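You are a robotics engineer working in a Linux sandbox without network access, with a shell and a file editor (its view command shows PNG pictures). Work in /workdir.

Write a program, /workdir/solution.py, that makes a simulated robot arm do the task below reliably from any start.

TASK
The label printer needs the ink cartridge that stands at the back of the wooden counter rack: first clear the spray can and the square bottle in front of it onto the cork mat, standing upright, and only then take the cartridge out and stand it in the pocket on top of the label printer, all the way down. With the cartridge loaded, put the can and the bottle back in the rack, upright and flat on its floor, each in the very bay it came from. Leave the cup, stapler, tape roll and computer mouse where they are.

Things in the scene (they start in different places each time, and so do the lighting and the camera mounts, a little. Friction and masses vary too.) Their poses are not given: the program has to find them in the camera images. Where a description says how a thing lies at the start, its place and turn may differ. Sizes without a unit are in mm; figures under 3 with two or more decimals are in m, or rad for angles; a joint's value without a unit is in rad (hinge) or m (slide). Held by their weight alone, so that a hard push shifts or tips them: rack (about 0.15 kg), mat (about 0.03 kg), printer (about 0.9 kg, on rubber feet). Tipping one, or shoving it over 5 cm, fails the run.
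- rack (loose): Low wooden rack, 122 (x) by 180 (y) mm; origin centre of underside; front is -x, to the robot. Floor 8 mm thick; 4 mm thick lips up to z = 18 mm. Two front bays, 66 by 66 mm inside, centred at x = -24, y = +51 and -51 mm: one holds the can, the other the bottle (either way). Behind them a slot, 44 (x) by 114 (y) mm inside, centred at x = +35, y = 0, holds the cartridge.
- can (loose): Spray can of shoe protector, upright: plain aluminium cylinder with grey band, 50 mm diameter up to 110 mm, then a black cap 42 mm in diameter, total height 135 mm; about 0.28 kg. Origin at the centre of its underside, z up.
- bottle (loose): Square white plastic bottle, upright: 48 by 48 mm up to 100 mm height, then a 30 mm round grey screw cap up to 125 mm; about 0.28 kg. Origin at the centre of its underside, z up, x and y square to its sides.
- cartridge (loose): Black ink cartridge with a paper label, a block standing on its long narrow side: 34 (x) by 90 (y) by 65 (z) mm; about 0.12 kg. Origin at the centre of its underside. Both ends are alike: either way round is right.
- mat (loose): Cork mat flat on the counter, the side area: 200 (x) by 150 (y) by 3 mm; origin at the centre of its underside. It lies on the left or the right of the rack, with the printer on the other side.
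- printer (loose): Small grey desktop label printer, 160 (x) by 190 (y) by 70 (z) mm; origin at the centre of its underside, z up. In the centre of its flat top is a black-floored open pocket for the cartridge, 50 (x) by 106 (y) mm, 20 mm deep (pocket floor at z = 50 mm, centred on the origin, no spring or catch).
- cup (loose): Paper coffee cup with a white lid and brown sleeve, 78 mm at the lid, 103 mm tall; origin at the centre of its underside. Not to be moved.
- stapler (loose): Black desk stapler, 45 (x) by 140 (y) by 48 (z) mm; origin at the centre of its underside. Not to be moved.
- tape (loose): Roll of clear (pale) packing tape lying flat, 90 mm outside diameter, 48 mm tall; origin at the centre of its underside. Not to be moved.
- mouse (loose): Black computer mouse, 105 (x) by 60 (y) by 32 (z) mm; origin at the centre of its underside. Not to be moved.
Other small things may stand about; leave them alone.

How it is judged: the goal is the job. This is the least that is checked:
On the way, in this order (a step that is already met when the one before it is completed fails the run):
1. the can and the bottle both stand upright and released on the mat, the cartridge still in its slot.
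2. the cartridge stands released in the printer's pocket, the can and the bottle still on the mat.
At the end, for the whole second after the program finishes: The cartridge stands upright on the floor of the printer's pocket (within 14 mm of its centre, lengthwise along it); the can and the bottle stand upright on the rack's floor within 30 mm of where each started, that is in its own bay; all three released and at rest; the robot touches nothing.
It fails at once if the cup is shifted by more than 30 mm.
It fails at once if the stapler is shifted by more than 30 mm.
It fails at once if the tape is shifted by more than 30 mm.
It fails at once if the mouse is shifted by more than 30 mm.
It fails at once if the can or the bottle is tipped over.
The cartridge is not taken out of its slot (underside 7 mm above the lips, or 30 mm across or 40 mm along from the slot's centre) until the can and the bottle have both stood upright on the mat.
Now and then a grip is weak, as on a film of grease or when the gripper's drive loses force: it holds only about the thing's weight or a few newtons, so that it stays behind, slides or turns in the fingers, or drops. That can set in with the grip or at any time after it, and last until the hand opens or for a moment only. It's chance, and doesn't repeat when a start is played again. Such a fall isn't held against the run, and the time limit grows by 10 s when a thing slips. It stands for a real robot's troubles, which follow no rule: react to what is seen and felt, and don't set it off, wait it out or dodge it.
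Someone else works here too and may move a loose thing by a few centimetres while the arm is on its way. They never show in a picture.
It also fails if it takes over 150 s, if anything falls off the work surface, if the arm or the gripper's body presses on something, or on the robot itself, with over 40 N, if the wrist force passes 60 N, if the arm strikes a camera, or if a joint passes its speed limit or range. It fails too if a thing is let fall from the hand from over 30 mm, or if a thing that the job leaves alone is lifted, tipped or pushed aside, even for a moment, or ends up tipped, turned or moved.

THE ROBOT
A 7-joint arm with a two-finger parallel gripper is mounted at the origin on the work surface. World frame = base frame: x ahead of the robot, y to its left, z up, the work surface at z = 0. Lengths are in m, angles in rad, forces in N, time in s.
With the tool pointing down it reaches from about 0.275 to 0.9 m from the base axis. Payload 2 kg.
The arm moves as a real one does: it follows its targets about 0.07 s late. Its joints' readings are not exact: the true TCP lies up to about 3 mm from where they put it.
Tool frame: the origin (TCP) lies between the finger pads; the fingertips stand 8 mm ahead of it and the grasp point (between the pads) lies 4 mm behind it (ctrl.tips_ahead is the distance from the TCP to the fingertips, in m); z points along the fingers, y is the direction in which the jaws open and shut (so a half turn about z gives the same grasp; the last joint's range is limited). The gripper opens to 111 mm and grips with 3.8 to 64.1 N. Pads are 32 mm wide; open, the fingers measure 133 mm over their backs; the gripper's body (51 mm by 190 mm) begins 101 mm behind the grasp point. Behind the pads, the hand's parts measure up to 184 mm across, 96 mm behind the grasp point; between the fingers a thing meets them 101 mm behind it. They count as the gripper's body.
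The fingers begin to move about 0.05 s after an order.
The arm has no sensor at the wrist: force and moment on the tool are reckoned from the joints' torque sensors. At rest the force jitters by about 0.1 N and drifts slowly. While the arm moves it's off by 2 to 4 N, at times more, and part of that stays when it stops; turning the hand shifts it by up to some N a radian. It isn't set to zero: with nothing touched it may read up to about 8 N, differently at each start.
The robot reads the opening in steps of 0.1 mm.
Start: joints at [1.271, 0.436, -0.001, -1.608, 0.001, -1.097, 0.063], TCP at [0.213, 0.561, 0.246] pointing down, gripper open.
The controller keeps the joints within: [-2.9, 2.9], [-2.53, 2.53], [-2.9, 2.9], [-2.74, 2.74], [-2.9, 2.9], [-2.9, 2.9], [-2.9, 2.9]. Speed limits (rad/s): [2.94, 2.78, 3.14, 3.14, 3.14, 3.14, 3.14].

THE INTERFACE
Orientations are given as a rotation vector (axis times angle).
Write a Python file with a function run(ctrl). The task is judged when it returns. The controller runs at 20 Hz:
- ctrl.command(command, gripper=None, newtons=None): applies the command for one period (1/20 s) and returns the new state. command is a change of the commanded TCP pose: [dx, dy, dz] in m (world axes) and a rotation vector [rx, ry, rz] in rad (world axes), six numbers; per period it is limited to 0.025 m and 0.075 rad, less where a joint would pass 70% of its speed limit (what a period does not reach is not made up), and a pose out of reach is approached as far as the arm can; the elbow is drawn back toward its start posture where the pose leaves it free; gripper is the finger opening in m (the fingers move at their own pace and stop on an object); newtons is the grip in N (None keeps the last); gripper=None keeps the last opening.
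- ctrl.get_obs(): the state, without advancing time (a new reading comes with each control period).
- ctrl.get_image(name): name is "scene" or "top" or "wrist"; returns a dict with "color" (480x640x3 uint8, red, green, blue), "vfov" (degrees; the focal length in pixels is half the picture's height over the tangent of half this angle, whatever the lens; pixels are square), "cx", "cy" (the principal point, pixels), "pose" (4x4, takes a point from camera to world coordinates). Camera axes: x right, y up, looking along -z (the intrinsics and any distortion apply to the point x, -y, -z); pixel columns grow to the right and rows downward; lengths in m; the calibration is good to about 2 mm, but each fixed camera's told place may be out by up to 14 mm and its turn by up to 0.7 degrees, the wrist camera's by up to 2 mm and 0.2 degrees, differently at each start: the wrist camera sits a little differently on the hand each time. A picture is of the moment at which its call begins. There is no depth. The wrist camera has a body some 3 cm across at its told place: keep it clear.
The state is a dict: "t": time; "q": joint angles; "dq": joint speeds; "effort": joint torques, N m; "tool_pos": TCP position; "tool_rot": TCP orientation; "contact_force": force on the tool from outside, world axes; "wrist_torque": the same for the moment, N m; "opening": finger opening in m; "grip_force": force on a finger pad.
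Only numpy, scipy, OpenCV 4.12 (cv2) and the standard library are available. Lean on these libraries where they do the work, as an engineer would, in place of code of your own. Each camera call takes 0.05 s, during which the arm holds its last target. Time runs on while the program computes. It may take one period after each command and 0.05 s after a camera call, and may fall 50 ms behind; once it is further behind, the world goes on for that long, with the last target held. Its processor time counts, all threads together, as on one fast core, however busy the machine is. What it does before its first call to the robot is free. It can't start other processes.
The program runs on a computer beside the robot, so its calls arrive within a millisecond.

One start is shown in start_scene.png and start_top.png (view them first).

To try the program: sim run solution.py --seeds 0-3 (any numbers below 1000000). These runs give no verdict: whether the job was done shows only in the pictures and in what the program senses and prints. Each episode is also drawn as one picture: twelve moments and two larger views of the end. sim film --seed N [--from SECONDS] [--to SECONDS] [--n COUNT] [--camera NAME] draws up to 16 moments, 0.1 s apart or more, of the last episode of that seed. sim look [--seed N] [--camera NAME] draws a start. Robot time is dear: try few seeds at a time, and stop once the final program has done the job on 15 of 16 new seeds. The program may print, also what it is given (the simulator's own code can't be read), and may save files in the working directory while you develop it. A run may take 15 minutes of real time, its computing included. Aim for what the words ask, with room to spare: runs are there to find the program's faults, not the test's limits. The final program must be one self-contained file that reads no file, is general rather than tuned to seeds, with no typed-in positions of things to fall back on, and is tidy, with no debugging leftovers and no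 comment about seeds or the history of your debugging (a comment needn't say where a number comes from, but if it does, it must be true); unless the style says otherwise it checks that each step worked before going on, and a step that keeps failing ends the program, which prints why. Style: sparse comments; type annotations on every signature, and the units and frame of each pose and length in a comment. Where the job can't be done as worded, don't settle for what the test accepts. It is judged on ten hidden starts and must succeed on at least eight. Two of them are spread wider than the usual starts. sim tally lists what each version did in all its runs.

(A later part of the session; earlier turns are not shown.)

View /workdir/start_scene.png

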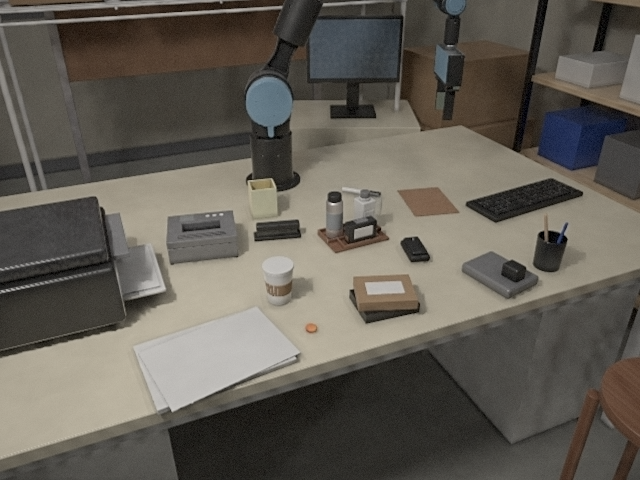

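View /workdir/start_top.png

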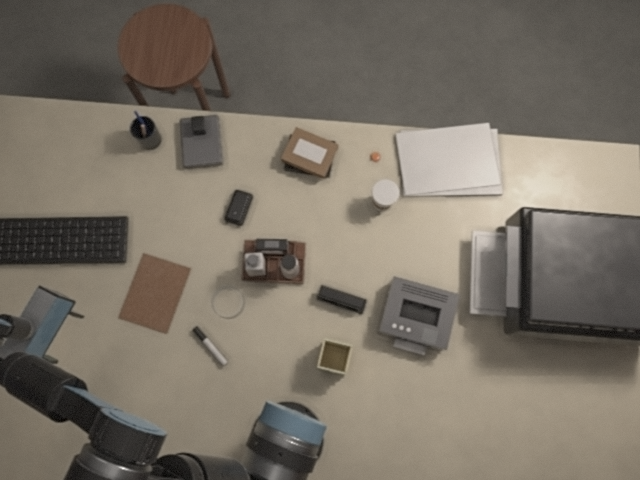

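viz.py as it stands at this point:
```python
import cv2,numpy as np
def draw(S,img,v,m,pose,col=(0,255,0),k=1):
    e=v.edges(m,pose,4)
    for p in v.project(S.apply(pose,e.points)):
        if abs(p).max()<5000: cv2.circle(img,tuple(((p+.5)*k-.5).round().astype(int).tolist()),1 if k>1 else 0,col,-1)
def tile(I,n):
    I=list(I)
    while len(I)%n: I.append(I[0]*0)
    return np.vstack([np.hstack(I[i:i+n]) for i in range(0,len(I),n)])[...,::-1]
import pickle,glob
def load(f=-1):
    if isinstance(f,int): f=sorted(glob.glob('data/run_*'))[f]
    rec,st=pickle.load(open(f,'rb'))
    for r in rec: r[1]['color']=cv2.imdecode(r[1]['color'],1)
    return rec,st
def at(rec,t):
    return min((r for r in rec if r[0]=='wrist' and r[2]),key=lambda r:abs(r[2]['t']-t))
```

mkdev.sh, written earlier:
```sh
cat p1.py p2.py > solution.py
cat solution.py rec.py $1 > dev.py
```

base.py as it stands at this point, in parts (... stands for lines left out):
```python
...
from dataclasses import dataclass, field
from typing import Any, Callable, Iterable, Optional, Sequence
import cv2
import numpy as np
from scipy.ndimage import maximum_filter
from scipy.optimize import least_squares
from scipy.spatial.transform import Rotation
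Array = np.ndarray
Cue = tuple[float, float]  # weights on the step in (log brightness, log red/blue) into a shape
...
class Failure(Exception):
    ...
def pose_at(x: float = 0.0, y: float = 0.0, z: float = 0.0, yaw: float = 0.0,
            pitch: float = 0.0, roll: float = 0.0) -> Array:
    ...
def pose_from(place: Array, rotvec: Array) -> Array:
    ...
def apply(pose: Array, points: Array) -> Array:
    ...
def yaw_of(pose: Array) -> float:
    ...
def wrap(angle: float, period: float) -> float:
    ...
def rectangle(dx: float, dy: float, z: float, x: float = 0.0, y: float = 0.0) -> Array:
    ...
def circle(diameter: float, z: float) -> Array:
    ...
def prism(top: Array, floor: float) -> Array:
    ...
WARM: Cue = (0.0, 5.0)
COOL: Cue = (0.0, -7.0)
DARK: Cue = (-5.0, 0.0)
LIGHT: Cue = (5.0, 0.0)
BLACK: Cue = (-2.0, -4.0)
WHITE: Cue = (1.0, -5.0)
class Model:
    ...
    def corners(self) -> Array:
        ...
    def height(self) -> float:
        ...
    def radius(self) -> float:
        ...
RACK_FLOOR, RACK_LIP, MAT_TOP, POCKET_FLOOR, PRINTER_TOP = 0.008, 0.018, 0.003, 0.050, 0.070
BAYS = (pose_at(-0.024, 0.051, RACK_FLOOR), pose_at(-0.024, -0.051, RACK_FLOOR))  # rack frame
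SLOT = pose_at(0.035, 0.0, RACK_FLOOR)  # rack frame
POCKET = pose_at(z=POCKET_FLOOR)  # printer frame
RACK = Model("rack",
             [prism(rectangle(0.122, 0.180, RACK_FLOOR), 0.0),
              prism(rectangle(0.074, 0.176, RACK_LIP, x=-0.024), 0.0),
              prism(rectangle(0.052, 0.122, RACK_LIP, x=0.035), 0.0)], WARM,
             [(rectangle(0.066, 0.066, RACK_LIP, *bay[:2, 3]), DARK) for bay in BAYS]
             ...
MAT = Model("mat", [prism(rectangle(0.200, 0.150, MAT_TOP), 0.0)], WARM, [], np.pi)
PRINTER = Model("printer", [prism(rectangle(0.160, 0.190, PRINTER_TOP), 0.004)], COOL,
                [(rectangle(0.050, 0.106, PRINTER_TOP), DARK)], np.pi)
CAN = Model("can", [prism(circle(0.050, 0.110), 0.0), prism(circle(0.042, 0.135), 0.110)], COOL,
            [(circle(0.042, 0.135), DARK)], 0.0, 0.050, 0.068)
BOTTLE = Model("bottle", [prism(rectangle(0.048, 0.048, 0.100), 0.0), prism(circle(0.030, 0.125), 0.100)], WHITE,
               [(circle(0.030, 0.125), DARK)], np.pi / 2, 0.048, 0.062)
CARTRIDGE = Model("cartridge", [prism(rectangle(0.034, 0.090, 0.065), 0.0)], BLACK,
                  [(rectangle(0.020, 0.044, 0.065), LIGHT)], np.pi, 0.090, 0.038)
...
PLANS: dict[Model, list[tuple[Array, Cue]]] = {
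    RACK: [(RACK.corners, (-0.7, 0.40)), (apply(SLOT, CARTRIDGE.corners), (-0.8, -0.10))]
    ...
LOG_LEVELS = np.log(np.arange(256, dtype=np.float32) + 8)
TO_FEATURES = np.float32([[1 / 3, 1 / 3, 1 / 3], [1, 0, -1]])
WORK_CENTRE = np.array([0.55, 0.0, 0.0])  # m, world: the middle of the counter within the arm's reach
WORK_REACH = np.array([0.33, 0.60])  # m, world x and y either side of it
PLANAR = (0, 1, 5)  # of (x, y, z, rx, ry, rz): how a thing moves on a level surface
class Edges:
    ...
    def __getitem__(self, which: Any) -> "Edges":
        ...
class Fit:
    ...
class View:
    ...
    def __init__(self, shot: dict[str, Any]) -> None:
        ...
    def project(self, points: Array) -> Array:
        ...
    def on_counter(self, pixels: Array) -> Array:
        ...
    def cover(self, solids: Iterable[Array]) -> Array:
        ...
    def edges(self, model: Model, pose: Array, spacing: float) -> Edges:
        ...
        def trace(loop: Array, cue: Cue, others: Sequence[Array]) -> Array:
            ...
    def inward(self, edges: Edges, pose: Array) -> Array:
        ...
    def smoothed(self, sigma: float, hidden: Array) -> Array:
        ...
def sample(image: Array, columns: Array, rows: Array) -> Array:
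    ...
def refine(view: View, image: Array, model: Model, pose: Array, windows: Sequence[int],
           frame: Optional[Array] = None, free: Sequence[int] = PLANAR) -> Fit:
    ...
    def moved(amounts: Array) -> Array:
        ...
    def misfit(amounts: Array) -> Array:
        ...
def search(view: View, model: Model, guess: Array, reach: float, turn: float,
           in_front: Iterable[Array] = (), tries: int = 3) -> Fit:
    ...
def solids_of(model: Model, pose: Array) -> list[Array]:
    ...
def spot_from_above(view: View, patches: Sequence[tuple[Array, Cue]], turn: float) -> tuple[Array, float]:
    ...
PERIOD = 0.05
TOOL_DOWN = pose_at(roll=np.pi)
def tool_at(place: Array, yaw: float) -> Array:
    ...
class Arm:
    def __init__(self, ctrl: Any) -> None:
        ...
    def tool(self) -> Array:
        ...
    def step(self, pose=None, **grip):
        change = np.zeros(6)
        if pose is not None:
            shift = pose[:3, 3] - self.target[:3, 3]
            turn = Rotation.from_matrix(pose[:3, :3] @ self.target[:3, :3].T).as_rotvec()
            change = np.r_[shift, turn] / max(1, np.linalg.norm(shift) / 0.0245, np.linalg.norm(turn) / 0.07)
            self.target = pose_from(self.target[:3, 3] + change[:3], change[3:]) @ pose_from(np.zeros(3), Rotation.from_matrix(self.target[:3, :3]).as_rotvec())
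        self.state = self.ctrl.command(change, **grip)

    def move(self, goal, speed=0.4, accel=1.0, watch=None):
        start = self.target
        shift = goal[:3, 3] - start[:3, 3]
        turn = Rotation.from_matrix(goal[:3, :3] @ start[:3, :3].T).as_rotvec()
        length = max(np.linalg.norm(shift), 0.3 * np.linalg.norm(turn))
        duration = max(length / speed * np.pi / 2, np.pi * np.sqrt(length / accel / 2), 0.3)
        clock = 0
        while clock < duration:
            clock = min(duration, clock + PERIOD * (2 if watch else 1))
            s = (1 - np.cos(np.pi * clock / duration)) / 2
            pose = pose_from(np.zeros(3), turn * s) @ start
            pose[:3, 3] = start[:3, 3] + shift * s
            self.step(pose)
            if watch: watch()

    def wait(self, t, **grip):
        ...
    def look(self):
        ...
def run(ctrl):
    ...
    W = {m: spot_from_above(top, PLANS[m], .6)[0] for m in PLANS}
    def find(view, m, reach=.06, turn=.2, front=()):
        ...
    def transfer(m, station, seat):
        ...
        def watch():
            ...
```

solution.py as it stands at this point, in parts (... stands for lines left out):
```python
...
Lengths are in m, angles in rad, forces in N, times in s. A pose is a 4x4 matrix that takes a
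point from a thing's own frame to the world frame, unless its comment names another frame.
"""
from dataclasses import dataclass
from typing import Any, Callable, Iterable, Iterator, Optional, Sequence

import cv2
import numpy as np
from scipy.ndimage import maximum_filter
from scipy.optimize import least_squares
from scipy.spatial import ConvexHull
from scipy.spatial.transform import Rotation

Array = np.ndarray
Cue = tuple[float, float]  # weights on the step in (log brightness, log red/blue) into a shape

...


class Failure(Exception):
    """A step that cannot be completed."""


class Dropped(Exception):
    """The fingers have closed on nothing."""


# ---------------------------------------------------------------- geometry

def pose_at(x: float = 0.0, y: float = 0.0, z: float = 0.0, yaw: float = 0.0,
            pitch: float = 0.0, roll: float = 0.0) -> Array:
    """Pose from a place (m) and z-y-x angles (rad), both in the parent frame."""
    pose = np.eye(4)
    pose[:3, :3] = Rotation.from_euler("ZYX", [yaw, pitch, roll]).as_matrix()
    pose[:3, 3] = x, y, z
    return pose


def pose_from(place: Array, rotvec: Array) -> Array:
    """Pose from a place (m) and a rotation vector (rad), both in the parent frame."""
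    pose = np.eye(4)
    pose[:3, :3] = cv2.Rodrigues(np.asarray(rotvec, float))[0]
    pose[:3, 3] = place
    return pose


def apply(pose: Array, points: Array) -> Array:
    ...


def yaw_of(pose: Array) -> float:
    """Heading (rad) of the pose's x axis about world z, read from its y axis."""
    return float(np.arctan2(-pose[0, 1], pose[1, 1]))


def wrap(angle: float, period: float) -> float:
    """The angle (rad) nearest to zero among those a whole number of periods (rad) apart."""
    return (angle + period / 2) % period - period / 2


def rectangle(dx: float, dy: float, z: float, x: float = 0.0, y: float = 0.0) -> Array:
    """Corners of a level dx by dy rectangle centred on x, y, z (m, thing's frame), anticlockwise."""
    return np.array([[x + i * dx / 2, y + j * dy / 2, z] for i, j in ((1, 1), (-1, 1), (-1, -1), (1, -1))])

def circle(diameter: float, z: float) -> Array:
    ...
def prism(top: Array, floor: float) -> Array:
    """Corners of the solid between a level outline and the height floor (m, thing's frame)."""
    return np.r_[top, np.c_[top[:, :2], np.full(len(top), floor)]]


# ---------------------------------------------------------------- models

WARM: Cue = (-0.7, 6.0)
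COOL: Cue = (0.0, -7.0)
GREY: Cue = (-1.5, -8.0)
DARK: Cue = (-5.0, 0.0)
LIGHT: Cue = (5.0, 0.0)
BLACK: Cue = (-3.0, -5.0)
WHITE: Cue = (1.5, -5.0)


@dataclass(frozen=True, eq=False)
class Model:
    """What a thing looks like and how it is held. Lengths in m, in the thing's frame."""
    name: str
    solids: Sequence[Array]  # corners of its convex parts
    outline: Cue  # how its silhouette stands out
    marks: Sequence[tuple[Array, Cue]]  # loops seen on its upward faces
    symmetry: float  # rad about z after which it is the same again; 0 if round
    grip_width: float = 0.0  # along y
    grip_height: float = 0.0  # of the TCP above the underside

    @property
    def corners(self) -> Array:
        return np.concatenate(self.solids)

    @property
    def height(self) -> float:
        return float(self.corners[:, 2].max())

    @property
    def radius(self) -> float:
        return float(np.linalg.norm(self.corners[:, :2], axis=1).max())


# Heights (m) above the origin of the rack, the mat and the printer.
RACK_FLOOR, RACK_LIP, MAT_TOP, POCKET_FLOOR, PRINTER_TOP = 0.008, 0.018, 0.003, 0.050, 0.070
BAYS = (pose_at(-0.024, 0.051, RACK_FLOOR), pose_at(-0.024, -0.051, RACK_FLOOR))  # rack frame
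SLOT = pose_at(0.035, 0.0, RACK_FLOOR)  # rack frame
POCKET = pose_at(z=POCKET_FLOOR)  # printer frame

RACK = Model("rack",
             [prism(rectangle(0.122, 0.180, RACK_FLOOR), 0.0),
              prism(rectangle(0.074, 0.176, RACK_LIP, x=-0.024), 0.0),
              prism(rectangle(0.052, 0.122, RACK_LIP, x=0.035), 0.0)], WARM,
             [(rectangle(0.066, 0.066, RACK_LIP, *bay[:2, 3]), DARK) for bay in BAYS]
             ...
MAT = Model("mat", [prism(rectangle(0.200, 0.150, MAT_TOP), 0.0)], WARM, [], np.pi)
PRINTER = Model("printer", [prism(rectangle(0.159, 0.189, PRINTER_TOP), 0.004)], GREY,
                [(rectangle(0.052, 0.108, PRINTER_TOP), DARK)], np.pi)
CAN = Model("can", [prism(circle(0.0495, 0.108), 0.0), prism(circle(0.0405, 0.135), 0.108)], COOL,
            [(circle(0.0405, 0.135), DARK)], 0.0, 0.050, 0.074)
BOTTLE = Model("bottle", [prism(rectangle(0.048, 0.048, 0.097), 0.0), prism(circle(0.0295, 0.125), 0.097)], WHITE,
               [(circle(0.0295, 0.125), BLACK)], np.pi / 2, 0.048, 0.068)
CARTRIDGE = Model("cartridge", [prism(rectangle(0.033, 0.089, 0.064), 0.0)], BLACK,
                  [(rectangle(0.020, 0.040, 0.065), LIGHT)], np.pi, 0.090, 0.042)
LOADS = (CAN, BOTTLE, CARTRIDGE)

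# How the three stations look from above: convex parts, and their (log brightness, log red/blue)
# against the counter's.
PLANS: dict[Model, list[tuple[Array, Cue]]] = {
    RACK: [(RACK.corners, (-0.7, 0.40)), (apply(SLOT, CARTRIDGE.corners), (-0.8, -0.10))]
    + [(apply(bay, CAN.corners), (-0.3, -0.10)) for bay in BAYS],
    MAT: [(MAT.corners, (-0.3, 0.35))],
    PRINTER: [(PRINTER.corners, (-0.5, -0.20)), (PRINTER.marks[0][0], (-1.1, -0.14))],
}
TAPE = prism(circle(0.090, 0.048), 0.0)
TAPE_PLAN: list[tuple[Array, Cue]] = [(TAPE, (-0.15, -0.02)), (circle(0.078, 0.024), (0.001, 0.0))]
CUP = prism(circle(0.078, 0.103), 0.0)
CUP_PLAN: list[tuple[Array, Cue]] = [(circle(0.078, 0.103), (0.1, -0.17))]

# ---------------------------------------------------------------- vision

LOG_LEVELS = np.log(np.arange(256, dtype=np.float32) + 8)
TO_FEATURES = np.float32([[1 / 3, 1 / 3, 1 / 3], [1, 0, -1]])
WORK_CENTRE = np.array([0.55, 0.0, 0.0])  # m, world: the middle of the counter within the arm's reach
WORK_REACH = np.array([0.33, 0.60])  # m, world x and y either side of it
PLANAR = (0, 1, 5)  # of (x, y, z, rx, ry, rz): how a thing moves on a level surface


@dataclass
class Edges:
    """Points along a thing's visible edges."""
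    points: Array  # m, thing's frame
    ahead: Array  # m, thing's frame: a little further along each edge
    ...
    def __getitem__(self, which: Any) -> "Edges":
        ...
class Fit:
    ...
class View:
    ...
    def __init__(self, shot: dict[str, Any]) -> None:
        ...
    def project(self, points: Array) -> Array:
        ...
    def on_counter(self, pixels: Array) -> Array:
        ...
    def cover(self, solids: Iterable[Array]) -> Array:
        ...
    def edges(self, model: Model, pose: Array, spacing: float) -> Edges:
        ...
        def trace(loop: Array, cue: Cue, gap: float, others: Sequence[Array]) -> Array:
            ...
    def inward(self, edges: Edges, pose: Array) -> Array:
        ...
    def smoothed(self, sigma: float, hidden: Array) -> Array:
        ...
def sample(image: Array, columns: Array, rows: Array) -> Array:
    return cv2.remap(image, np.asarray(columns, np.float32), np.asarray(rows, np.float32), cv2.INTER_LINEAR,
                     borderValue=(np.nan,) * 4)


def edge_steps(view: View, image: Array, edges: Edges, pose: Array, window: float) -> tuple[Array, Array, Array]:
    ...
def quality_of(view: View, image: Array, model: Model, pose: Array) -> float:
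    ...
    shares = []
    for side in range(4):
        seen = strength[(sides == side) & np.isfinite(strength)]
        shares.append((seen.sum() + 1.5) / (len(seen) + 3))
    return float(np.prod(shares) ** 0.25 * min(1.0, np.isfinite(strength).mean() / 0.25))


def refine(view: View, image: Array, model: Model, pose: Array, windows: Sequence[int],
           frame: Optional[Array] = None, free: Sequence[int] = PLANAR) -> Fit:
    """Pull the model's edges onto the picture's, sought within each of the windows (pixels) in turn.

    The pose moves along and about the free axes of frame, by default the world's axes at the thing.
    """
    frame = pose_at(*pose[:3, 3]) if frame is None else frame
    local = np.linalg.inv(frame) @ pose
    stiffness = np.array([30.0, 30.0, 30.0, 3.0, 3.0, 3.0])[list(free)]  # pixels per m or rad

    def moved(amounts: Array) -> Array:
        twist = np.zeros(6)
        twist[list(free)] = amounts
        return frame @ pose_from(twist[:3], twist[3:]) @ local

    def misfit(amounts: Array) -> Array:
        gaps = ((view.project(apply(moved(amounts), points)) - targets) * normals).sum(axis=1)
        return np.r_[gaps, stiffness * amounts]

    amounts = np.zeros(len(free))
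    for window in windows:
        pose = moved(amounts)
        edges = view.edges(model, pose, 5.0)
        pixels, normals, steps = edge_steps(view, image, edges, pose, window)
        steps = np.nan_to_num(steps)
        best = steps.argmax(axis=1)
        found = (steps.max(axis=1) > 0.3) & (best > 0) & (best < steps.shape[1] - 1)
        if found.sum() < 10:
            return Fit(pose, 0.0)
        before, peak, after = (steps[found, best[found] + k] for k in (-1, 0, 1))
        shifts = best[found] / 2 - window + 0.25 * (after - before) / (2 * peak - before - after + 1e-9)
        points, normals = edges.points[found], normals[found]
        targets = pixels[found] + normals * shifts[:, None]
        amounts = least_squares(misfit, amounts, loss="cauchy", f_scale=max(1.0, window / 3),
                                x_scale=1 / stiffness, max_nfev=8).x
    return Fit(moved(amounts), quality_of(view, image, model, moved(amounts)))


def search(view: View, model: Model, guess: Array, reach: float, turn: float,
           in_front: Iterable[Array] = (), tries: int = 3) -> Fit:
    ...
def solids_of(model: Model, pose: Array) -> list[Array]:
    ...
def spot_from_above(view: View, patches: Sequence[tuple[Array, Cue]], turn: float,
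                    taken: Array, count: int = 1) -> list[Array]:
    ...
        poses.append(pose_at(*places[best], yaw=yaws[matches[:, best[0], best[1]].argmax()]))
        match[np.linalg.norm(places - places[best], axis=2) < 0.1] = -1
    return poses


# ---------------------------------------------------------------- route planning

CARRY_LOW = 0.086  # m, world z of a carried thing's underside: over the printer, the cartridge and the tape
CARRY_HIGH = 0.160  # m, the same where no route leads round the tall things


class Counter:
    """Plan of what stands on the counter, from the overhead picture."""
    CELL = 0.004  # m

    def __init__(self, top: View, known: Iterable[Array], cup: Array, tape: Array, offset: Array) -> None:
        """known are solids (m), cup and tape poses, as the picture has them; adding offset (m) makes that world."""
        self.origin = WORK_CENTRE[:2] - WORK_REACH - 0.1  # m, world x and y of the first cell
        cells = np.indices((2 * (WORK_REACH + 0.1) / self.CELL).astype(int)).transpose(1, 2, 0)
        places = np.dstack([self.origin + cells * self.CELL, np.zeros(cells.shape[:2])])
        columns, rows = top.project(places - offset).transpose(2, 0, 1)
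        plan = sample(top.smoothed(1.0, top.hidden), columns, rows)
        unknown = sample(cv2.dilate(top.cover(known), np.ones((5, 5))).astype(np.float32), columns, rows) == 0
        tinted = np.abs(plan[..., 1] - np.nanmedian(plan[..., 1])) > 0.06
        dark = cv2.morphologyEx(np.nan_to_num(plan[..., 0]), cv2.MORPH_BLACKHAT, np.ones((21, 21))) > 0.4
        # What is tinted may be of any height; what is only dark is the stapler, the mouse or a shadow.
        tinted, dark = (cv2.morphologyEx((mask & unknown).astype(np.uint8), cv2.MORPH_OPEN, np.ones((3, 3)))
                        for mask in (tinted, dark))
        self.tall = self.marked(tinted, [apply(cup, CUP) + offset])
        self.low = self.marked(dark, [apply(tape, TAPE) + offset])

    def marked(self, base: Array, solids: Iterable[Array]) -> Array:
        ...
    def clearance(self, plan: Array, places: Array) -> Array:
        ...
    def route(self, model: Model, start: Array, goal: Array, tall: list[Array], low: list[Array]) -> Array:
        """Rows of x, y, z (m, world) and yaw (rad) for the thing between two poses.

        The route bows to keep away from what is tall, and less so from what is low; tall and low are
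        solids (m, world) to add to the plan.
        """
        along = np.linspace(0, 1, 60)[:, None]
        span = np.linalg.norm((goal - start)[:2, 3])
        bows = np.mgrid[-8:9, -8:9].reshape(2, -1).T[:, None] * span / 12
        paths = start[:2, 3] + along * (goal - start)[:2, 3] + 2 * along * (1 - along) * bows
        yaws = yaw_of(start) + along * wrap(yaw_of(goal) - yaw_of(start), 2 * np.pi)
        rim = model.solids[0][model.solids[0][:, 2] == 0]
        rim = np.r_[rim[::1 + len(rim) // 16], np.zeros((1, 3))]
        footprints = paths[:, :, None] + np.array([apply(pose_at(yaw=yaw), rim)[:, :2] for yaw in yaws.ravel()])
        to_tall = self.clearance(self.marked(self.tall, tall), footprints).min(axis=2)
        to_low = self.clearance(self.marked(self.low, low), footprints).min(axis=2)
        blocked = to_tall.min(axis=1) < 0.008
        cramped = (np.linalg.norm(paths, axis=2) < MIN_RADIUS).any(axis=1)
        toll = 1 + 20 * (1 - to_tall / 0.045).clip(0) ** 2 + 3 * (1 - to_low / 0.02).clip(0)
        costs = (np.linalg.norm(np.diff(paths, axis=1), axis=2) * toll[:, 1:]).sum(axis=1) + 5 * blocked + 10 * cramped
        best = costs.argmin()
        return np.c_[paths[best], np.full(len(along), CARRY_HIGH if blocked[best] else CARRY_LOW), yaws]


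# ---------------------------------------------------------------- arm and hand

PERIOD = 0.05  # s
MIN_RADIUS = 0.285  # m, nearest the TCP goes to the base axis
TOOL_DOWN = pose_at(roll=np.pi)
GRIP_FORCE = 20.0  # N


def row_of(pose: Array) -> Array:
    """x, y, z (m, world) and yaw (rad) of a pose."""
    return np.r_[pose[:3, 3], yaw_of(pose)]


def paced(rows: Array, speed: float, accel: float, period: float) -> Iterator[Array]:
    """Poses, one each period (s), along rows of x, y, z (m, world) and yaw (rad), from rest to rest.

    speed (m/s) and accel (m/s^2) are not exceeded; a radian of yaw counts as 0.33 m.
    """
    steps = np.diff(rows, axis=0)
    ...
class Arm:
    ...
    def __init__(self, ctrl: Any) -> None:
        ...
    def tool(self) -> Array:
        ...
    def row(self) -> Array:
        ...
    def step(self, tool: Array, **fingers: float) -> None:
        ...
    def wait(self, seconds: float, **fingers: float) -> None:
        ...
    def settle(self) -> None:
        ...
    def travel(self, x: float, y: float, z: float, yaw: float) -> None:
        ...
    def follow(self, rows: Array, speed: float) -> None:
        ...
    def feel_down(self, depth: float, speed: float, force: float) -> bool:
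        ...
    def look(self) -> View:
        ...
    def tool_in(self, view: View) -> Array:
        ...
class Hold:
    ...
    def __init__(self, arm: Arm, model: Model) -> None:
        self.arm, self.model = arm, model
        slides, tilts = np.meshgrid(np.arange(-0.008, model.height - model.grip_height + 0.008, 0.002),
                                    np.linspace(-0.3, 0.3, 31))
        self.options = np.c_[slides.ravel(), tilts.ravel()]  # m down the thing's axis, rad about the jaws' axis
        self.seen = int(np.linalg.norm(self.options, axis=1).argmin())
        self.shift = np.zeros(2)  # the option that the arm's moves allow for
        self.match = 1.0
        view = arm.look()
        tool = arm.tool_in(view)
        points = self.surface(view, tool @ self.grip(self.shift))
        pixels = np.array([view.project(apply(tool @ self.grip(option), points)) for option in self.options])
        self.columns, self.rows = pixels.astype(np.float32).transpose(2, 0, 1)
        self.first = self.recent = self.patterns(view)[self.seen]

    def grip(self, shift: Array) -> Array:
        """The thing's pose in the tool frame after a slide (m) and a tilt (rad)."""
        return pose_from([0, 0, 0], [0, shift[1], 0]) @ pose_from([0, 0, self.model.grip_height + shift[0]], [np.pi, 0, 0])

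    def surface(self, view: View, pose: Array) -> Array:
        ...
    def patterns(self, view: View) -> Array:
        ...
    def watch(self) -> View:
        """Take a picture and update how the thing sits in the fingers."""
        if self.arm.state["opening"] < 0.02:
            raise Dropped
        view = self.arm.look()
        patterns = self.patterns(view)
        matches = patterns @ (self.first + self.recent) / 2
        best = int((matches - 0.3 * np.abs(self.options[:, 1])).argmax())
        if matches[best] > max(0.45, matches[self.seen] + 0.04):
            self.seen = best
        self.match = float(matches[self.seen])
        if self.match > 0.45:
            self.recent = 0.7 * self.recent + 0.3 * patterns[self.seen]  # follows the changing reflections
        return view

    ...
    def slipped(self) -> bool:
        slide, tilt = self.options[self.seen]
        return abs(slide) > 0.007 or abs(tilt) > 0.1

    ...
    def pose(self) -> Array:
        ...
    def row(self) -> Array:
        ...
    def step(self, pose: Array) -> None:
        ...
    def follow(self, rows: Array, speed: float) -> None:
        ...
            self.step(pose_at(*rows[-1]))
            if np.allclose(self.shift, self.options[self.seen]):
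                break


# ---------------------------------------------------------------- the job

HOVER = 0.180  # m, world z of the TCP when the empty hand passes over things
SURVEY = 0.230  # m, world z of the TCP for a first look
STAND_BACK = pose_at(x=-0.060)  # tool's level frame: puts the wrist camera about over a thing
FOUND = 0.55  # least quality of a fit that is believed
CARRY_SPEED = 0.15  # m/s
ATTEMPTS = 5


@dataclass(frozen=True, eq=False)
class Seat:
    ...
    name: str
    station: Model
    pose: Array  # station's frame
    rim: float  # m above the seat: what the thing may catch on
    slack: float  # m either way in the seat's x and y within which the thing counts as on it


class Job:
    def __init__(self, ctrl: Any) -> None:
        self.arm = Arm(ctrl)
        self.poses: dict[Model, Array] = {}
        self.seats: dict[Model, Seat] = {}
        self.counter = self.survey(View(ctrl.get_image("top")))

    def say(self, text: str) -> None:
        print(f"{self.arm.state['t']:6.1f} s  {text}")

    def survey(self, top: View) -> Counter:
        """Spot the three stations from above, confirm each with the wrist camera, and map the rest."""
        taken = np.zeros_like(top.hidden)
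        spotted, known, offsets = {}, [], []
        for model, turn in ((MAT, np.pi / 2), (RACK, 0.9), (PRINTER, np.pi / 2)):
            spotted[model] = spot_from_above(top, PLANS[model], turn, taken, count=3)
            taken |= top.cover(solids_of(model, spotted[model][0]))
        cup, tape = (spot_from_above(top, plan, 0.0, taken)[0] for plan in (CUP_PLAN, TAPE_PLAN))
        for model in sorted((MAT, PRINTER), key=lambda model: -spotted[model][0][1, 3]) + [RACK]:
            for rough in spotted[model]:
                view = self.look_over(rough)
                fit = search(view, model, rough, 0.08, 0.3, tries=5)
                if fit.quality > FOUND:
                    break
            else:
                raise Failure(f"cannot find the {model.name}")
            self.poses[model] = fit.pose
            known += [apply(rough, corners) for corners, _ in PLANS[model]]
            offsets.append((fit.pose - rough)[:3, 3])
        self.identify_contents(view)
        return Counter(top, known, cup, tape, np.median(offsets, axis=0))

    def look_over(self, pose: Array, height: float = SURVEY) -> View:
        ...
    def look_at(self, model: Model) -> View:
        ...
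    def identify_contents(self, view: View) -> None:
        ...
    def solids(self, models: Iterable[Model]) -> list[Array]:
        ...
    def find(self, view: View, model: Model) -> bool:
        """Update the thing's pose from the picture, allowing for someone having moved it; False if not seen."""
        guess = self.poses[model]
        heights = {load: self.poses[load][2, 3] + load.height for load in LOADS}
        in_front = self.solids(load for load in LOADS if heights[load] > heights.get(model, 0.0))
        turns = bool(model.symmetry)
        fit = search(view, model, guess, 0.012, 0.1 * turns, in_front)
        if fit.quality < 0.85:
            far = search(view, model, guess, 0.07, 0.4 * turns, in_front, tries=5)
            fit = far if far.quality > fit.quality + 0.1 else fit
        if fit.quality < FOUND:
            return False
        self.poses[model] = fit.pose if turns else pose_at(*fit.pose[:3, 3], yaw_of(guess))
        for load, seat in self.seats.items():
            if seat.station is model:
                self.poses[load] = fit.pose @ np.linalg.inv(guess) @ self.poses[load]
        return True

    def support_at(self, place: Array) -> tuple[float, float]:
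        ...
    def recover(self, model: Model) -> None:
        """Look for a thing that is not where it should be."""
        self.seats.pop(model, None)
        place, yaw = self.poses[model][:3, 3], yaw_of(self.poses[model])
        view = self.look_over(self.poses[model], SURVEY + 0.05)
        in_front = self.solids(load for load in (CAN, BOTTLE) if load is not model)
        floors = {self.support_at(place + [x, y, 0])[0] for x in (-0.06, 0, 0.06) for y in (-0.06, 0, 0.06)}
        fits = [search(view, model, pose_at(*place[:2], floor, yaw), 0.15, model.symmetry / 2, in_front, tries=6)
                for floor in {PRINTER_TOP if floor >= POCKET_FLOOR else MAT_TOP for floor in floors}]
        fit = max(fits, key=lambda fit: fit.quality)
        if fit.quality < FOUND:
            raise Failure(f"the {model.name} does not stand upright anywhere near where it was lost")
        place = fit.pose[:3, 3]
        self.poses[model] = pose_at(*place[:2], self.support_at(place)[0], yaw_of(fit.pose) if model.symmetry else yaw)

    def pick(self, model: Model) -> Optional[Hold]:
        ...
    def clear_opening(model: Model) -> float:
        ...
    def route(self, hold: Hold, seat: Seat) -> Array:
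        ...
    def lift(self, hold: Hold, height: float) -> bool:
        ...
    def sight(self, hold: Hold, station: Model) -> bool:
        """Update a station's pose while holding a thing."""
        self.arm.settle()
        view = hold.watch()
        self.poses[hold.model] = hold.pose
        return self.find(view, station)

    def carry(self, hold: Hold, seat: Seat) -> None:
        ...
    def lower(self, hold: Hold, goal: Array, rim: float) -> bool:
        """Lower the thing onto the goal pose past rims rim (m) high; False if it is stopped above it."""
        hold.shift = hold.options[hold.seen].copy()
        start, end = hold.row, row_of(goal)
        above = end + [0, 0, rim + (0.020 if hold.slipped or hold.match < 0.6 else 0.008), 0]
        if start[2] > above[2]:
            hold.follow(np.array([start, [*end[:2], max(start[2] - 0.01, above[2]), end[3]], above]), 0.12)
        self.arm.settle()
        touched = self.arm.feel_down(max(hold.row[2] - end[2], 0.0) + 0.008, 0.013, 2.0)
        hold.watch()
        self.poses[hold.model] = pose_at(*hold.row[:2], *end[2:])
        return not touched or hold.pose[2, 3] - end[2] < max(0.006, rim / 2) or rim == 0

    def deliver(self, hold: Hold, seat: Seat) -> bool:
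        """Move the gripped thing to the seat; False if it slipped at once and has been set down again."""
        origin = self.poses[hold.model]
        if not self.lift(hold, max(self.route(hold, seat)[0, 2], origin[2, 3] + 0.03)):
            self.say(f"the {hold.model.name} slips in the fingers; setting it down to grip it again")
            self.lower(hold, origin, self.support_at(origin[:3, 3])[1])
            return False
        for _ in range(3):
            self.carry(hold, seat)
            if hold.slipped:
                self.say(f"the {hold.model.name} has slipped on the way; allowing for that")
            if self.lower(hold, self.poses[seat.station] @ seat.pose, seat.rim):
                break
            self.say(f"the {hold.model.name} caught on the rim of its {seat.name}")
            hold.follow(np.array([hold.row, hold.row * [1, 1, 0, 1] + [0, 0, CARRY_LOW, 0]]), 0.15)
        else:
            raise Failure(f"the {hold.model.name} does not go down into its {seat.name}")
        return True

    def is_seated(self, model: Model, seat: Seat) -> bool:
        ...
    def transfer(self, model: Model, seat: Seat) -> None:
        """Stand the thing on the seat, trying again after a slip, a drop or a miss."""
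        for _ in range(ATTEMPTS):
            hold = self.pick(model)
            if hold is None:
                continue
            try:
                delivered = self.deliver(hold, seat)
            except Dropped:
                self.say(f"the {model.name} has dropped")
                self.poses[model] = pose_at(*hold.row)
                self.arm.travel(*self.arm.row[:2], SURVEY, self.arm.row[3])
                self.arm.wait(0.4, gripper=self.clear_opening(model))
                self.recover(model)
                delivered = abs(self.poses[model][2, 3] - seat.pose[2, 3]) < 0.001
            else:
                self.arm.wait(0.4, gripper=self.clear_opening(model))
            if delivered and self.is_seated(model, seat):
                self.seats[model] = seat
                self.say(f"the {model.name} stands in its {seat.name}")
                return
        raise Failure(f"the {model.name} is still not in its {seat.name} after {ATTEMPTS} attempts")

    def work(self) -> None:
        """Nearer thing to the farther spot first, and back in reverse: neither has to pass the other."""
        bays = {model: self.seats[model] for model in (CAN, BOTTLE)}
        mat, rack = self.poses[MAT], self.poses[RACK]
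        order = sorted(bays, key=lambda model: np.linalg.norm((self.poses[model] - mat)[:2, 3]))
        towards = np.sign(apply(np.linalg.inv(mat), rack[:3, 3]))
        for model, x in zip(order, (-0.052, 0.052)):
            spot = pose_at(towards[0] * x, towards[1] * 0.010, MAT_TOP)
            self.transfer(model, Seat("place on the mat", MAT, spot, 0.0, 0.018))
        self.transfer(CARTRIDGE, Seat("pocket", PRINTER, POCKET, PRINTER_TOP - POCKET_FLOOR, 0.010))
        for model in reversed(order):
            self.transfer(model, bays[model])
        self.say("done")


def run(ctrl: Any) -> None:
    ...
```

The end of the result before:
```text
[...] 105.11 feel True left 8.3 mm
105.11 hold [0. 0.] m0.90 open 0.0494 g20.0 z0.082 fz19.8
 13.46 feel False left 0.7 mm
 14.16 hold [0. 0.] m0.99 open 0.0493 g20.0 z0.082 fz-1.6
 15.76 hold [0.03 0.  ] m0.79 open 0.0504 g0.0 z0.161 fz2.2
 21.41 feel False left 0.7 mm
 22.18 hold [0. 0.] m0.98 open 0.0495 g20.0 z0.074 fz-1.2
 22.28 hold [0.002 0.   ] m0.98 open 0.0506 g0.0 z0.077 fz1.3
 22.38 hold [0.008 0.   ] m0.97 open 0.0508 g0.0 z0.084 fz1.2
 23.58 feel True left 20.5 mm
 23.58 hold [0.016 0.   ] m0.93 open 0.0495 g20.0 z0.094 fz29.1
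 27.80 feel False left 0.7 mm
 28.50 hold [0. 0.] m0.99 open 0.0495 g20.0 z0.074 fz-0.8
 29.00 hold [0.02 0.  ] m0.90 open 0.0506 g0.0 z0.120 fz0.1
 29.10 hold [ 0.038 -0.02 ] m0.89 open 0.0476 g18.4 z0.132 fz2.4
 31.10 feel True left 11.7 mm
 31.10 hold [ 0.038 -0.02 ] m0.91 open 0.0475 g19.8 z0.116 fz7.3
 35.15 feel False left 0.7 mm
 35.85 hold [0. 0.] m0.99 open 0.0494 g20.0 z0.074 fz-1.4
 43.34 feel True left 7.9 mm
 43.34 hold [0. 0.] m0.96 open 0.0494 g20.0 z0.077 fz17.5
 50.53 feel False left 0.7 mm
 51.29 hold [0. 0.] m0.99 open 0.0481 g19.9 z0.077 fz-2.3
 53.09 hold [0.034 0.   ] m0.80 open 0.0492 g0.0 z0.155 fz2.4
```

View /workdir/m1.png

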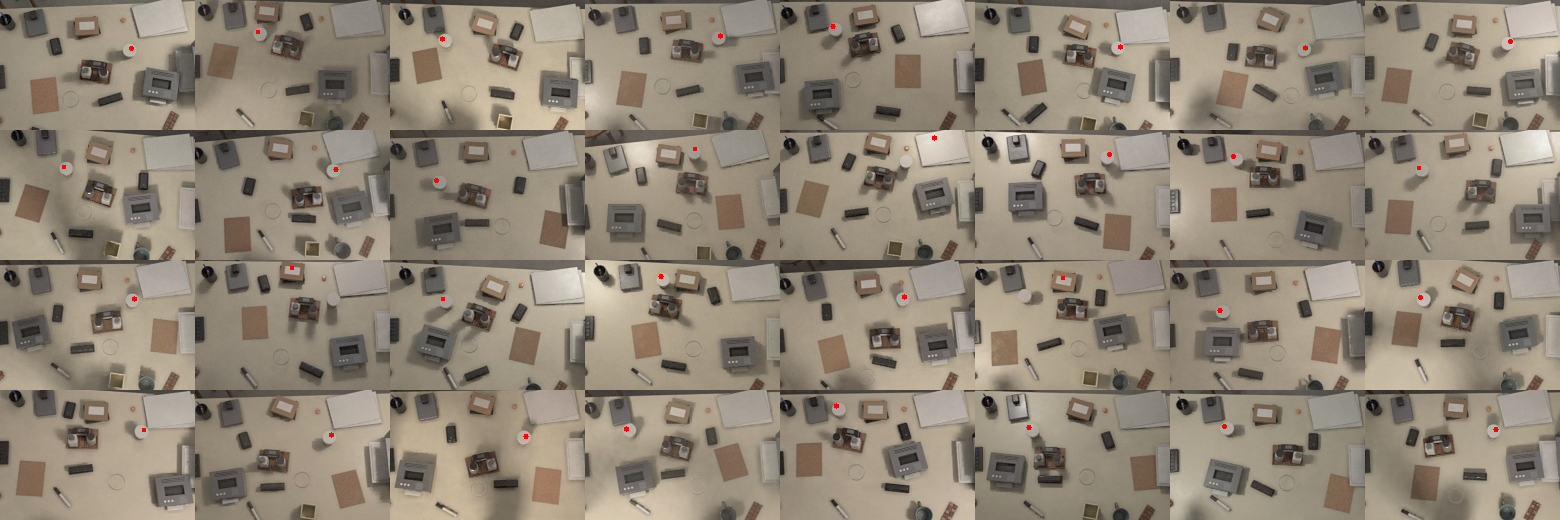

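```bash
cd /workdir; grep -A3 -E "^ *(1[5-9]|5[3-9])\..*r0.150" data/log_*412710.txt; grep -A2 r0.150 data/log_*412605.txt; python3 -c "
from viz import *
rec,_=load(glob.glob('data/run_*412710.pkl')[0]);o=[at(rec,18)[1]['color'],rec[-1][1]['color']]
rec,_=load(glob.glob('data/run_*412605.pkl')[0]);o+=[at(rec,56.5)[1]['color'],at(rec,65)[1]['color']]
cv2.imwrite('m1.png',tile([x[:400] for x in o],2))"
```

View /workdir/m1.png

```text
 18.06 fit can       r0.150 q0.76 [ 0.5233 -0.0107  0.003 ] yaw -0.030 d [ 2.4 39.9]
 19.01 fit can       r0.012 q0.81 [ 0.5239 -0.0106  0.    ] yaw 0.135 d [0.7 0.1]
 19.01 fit can       r0.070 q0.81 [ 0.5239 -0.0106  0.    ] yaw 0.135 d [0.7 0.1]
 21.41 feel False left 0.7 mm
--
 55.49 fit bottle    r0.150 q0.50 [0.5676 0.1438 0.003 ] yaw -0.038 d [ 50.8 122.8]
 35.02 fit bottle    r0.150 q0.91 [ 0.4886 -0.0131  0.003 ] yaw 0.049 d [ 3.5 -0.3]
 36.11 fit bottle    r0.012 q0.79 [ 0.4896 -0.0139  0.008 ] yaw 0.017 d [ 1.  -0.7]
 36.11 fit bottle    r0.070 q0.78 [ 0.4896 -0.0138  0.008 ] yaw 0.023 d [ 1.  -0.7]
--
 56.85 fit cartridge r0.150 q0.96 [0.6254 0.0082 0.003 ] yaw 0.112 d [ 20.  -67.3]
 58.31 fit cartridge r0.012 q0.97 [0.625 0.007 0.   ] yaw 0.106 d [-0.4 -1.3]
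 60.66 feel False left 0.7 mm
--
 65.51 fit cartridge r0.150 q0.91 [ 0.6342 -0.0239  0.003 ] yaw -0.093 d [  19.  -126.6]
 67.12 fit cartridge r0.012 q0.97 [ 0.6329 -0.0258  0.    ] yaw -0.095 d [-1.3 -1.9]
 69.47 feel False left 0.7 mm
```

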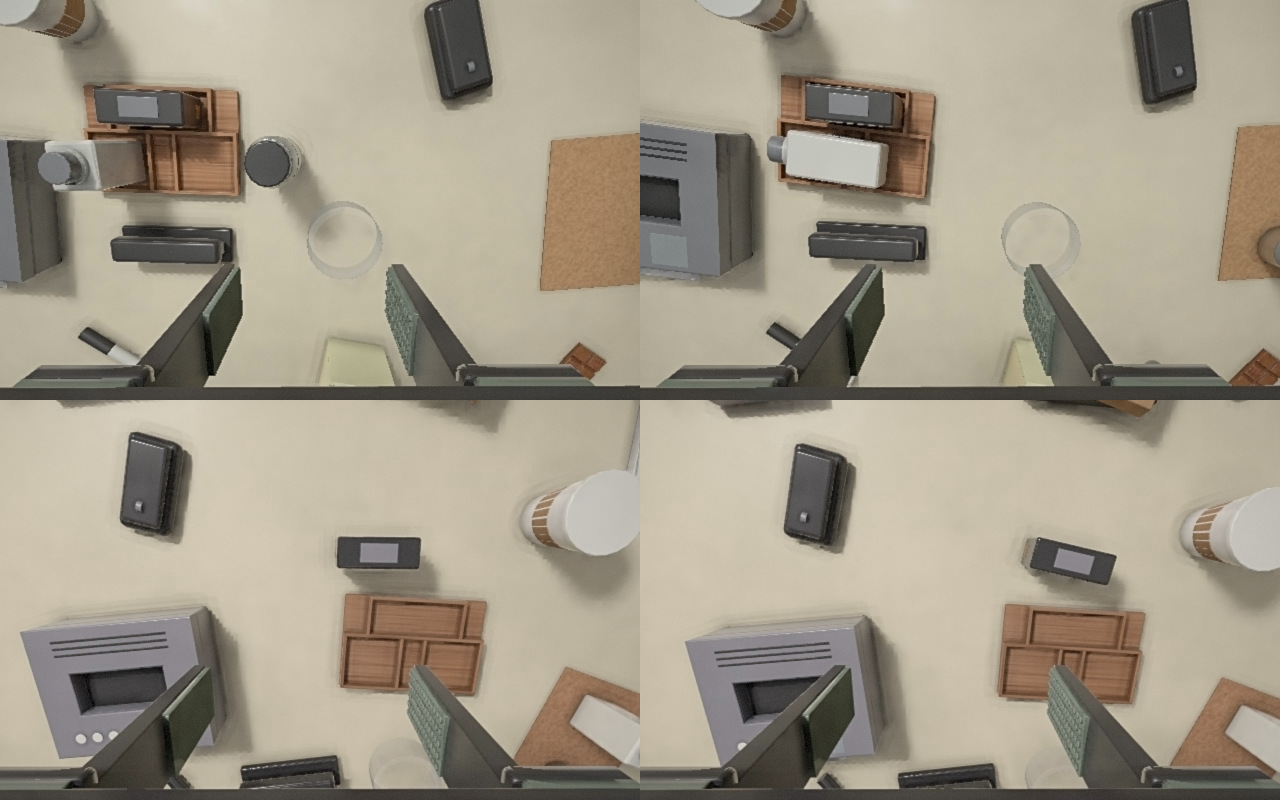

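```bash
cd /workdir; python3 - <<'E'
def R(a,b):
    global s
    assert s.count(a)==1,(a,s.count(a))
    s=s.replace(a,b)
s=open('p1.py').read()
a=s.index("def refine(");b=s.index("    def misfit")
s=s[:a]+'''def refine(view: View, image: Array, model: Model, pose: Array, windows: Sequence[int]) -> Fit:
    """Slide and turn the pose until its edges lie on the picture's, sought within each of the windows (pixels)."""
    centre = pose_at(*pose[:3, 3])
    local = np.linalg.inv(centre) @ pose
    stiffness = np.array([30.0, 30.0, 3.0])  # pixels per m, m and rad: holds what the edges leave free

    def moved(amounts: Array) -> Array:
        return centre @ pose_from([*amounts[:2], 0.0], [0.0, 0.0, amounts[2]]) @ local

'''+s[b:]
R("np.zeros(len(free))","np.zeros(3)")
R("PLANAR = (0, 1, 5)  # of (x, y, z, rx, ry, rz): how a thing moves on a level surface\n","")
R("def pose_from(place: Array, rotvec: Array)","def pose_from(place: ArrayLike, rotvec: ArrayLike)")
R("import numpy as np\n","import numpy as np\nfrom numpy.typing import ArrayLike\n")
R('''    return cv2.remap(image''','''    """The image at fractional pixels, NaN outside it."""
    return cv2.remap(image''')
R('''"""The fingers have closed on nothing."""''','''"""The thing is no longer between the fingers."""''')
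R('''def wrap(angle: float, period: float) -> float:
    """The angle (rad) nearest to zero among those a whole number of periods (rad) apart."""
    return (angle + period / 2) % period - period / 2
''','''def row_of(pose: Array) -> Array:
    """x, y, z (m, world) and yaw (rad) of a pose."""
    return np.r_[pose[:3, 3], yaw_of(pose)]
''')
a=s.index("    @property\n    def radius");b=s.index("# Heights (m)")
s=s[:a]+'''    @property
    def neck(self) -> float:
        """Width along y of its narrowest part."""
        return min(float(np.ptp(solid[:, 1])) for solid in self.solids)


'''+s[b:]
R('''    """What a thing looks like and how it is held. Lengths in m, in the thing's frame."""''','''    """What a thing looks like (rounded edges allowed for) and how it is held. Lengths in m, thing's frame."""''')
R("# How the three stations look from above: convex parts, and their (log brightness, log red/blue)\n# against the counter's.","# How things look from above: convex parts (m, thing's frame), each with its (log brightness,\n# log red/blue) against the counter's.")
open('p1.py','w').write(s)

s=open('p2.py').read()
R('''def row_of(pose: Array) -> Array:
    """x, y, z (m, world) and yaw (rad) of a pose."""
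    return np.r_[pose[:3, 3], yaw_of(pose)]


''','')
R("yaw_of(start) + along * wrap(yaw_of(goal) - yaw_of(start), 2 * np.pi)","yaw_of(start) + along * (yaw_of(goal) - yaw_of(start))")
R("MIN_RADIUS = 0.285  # m, nearest the TCP goes to the base axis\n","")
R("CARRY_LOW = 0.086 ","MIN_RADIUS = 0.285  # m, nearest the TCP goes to the base axis\nCARRY_LOW = 0.086 ")
R("HOVER = 0.180  # m, world z of the TCP when the empty hand passes over things\n","")
R("TOOL_DOWN = pose_at(roll=np.pi)\n","HOVER = 0.180  # m, world z of the TCP when the empty hand passes over things\nTOOL_DOWN = pose_at(roll=np.pi)  # the tool in a level frame of the same yaw\n")
R("known: Iterable[Array], cup: Array, tape: Array, offset: Array) -> None:","known: list[Array], cups: list[Array], tape: Array, offset: Array) -> None:")
R("known are solids (m), cup and tape poses, as the picture has them; adding offset (m) makes that world.\"\"\"","known are solids (m) to leave out, cups poses that the cup may have, and tape the tape's pose.\n\n        All are as the picture has them; adding offset (m) takes them to the world frame.\n        \"\"\"")
R("[apply(cup, CUP) + offset]","[apply(cup, CUP) + offset for cup in cups]")
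R("what is only dark is the stapler, the mouse or a shadow.","what is only dark is taken for the stapler, the mouse or a shadow.")
R("        cup, tape = (spot_from_above(top, plan, 0.0, taken)[0] for plan in (CUP_PLAN, TAPE_PLAN))\n","        cups = spot_from_above(top, CUP_PLAN, 0.0, taken, count=3)\n        tape = spot_from_above(top, TAPE_PLAN, 0.0, taken)[0]\n")
R("known, cup, tape, np","known, cups, tape, np")
R('''        self.match = 1.0
''','''        self.match = 1.0
        self.last_seen = self.pose
''')
R('''state["opening"] < 0.02:''','''state["opening"] < self.model.neck - 0.005:''')
R('''            self.recent = 0.7''','''            self.last_seen = self.arm.tool_in(view) @ self.grip(self.options[self.seen])
            self.recent = 0.7''')
R("return abs(slide) > 0.007 or abs(tilt) > 0.1",'''return abs(slide) > 0.007 or abs(tilt) > 0.1 or self.arm.state["grip_force"] < GRIP_FORCE / 2''')
R("self.poses[model] = pose_at(*hold.row)\n","self.poses[model] = pose_at(*row_of(hold.last_seen))\n")
R("return pose_from([0, 0, 0], [0, shift[1], 0]) @ pose_from([0, 0, self.model.grip_height + shift[0]], [np.pi, 0, 0])",
  "upside_down = pose_from([0, 0, self.model.grip_height + shift[0]], [np.pi, 0, 0])\n        return pose_from([0, 0, 0], [0, shift[1], 0]) @ upside_down")
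R('''        if fit.quality < FOUND:
            raise Failure(f"the {model.name} does not''','''        if fit.quality < FOUND + 0.1:
            raise Failure(f"the {model.name} does not''')
a=s.index("        self.arm.settle()\n        touched =");b=s.index("    def deliver")
s=s[:a]+'''        self.poses[hold.model] = goal
        for _ in range(2):
            self.arm.settle()
            touched = self.arm.feel_down(max(hold.pose[2, 3] - end[2], 0.0) + 0.008, 0.013, 2.0)
            hold.watch()
            if not touched or hold.pose[2, 3] - end[2] < max(0.005, rim / 2):
                return True
        return rim == 0

'''+s[b:]
R('''            self.transfer(model, Seat("place on the mat", MAT, spot, 0.0, 0.018))
''','''            self.transfer(model, Seat("place on the mat", MAT, spot, 0.0, 0.018))
        self.confirm(order[0])
''')
R('''            self.transfer(model, bays[model])
''','''            self.transfer(model, bays[model])
        self.confirm(order[1])
''')
R('''    def work(self)''','''    def confirm(self, model: Model) -> None:
        """Check that the thing is still on its seat now that a neighbour has been set down, and mend it if not."""
        seat = self.seats.pop(model)
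        if self.is_seated(model, seat):
            self.seats[model] = seat
        else:
            self.transfer(model, seat)

    def work(self)''')
R('''        towards = np.sign(apply(np.linalg.inv(mat), rack[:3, 3]))
''','''        towards = np.copysign(1.0, apply(np.linalg.inv(mat), rack[:3, 3]))
''')
R("towards[1] * 0.010, MAT_TOP)","towards[1] * 0.010, MAT_TOP)  # mat frame")
R('''class Job:
''','''class Job:
    """The task, with the last known pose of each thing and the seat that each load stands on."""

''')
open('p2.py','w').write(s)
E
sh mkdev.sh; awk 'length>120{print FILENAME": "FNR}' solution.py; python3 -m pyflakes solution.py 2>&1 | head; wc solution.py
grep -h -A1 "feel True" data/log_* | grep hold | awk '{print $NF}' | tr '\n' ' '
cat inj.py > i.py; echo "HOOK.append(_mk({1:(1,6),3:(24,1),4:(1,6),6:(2,2),7:(30,1)}))" >> i.py; sh mkdev.sh i.py; sim run dev.py --seeds 105,104
```

```text
solution.py: 227
solution.py:7:1: 'typing.Callable' imported but unused
  960  5809 49001 solution.py
fz43.2 fz24.6 fz20.4 fz16.7 fz19.0 fz24.5 fz18.7 fz21.6 fz19.8 fz21.7 fz21.6 fz15.5 fz24.3 fz17.1 fz14.5 fz17.6 fz11.2 fz10.6 fz8.9 fz9.4 fz21.3 fz15.6 fz18.8 fz16.1 fz16.2 fz16.3 fz12.6 fz13.7 fz12.9 fz17.8 fz27.1 fz21.7 fz18.7 fz19.2 fz20.2 fz32.5 fz24.6 fz5.7 fz26.2 fz24.8 fz14.2 fz12.9 fz18.7 fz11.7 fz11.4 fz16.6 fz12.3 fz20.5 fz17.0 fz16.0 fz17.7 fz12.7 fz17.1 fz24.4 fz19.5 fz21.7 fz17.2 fz18.8 fz30.3 fz23.5 fz17.7 fz16.5 fz17.5 fz16.0 fz21.1 fz19.1 fz19.8 fz17.7 fz19.8 fz29.1 fz7.3 fz17.5 seed 105: ran (42.39 s, 4.24 s of it while the program computed)
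  peaks (forces smoothed over 0.04 s; joint_speed as a share of its limit): {'wrist_N': 23.02, 'joint_speed': 0.35}; upsets: ['mat was moved 29 mm at 23.6 s']
  printed:
    REC data/run_1799224697827
    INJECT 13.4667 [0.514 0.079 0.082] 6
      13.7 s  the can slips in the fingers; setting it down to grip it again
      30.1 s  the can stands in its place on the mat
    INJECT 38.025 [0.517 0.005 0.155] 1
      38.4 s  the bottle has dropped
    stopped: the bottle does not stand upright anywhere near where it was lost
seed 104: ran (37.66 s, 4.51 s of it while the program computed)
  peaks (forces smoothed over 0.04 s; joint_speed as a share of its limit): {'wrist_N': 21.75, 'joint_speed': 0.41}
  printed:
    REC data/run_1799224697827
    INJECT 12.1 [0.638 0.199 0.082] 6
      12.3 s  the can slips in the fingers; setting it down to grip it again
      25.7 s  the can stands in its place on the mat
    INJECT 33.2667 [0.55  0.227 0.154] 1
      33.7 s  the bottle has dropped
    stopped: the bottle does not stand upright anywhere near where it was lost
seed 104 drawn, picture: /workdir/pics/film_44_104.png
seed 105 drawn, picture: /workdir/pics/film_44_105.png
2 run
```

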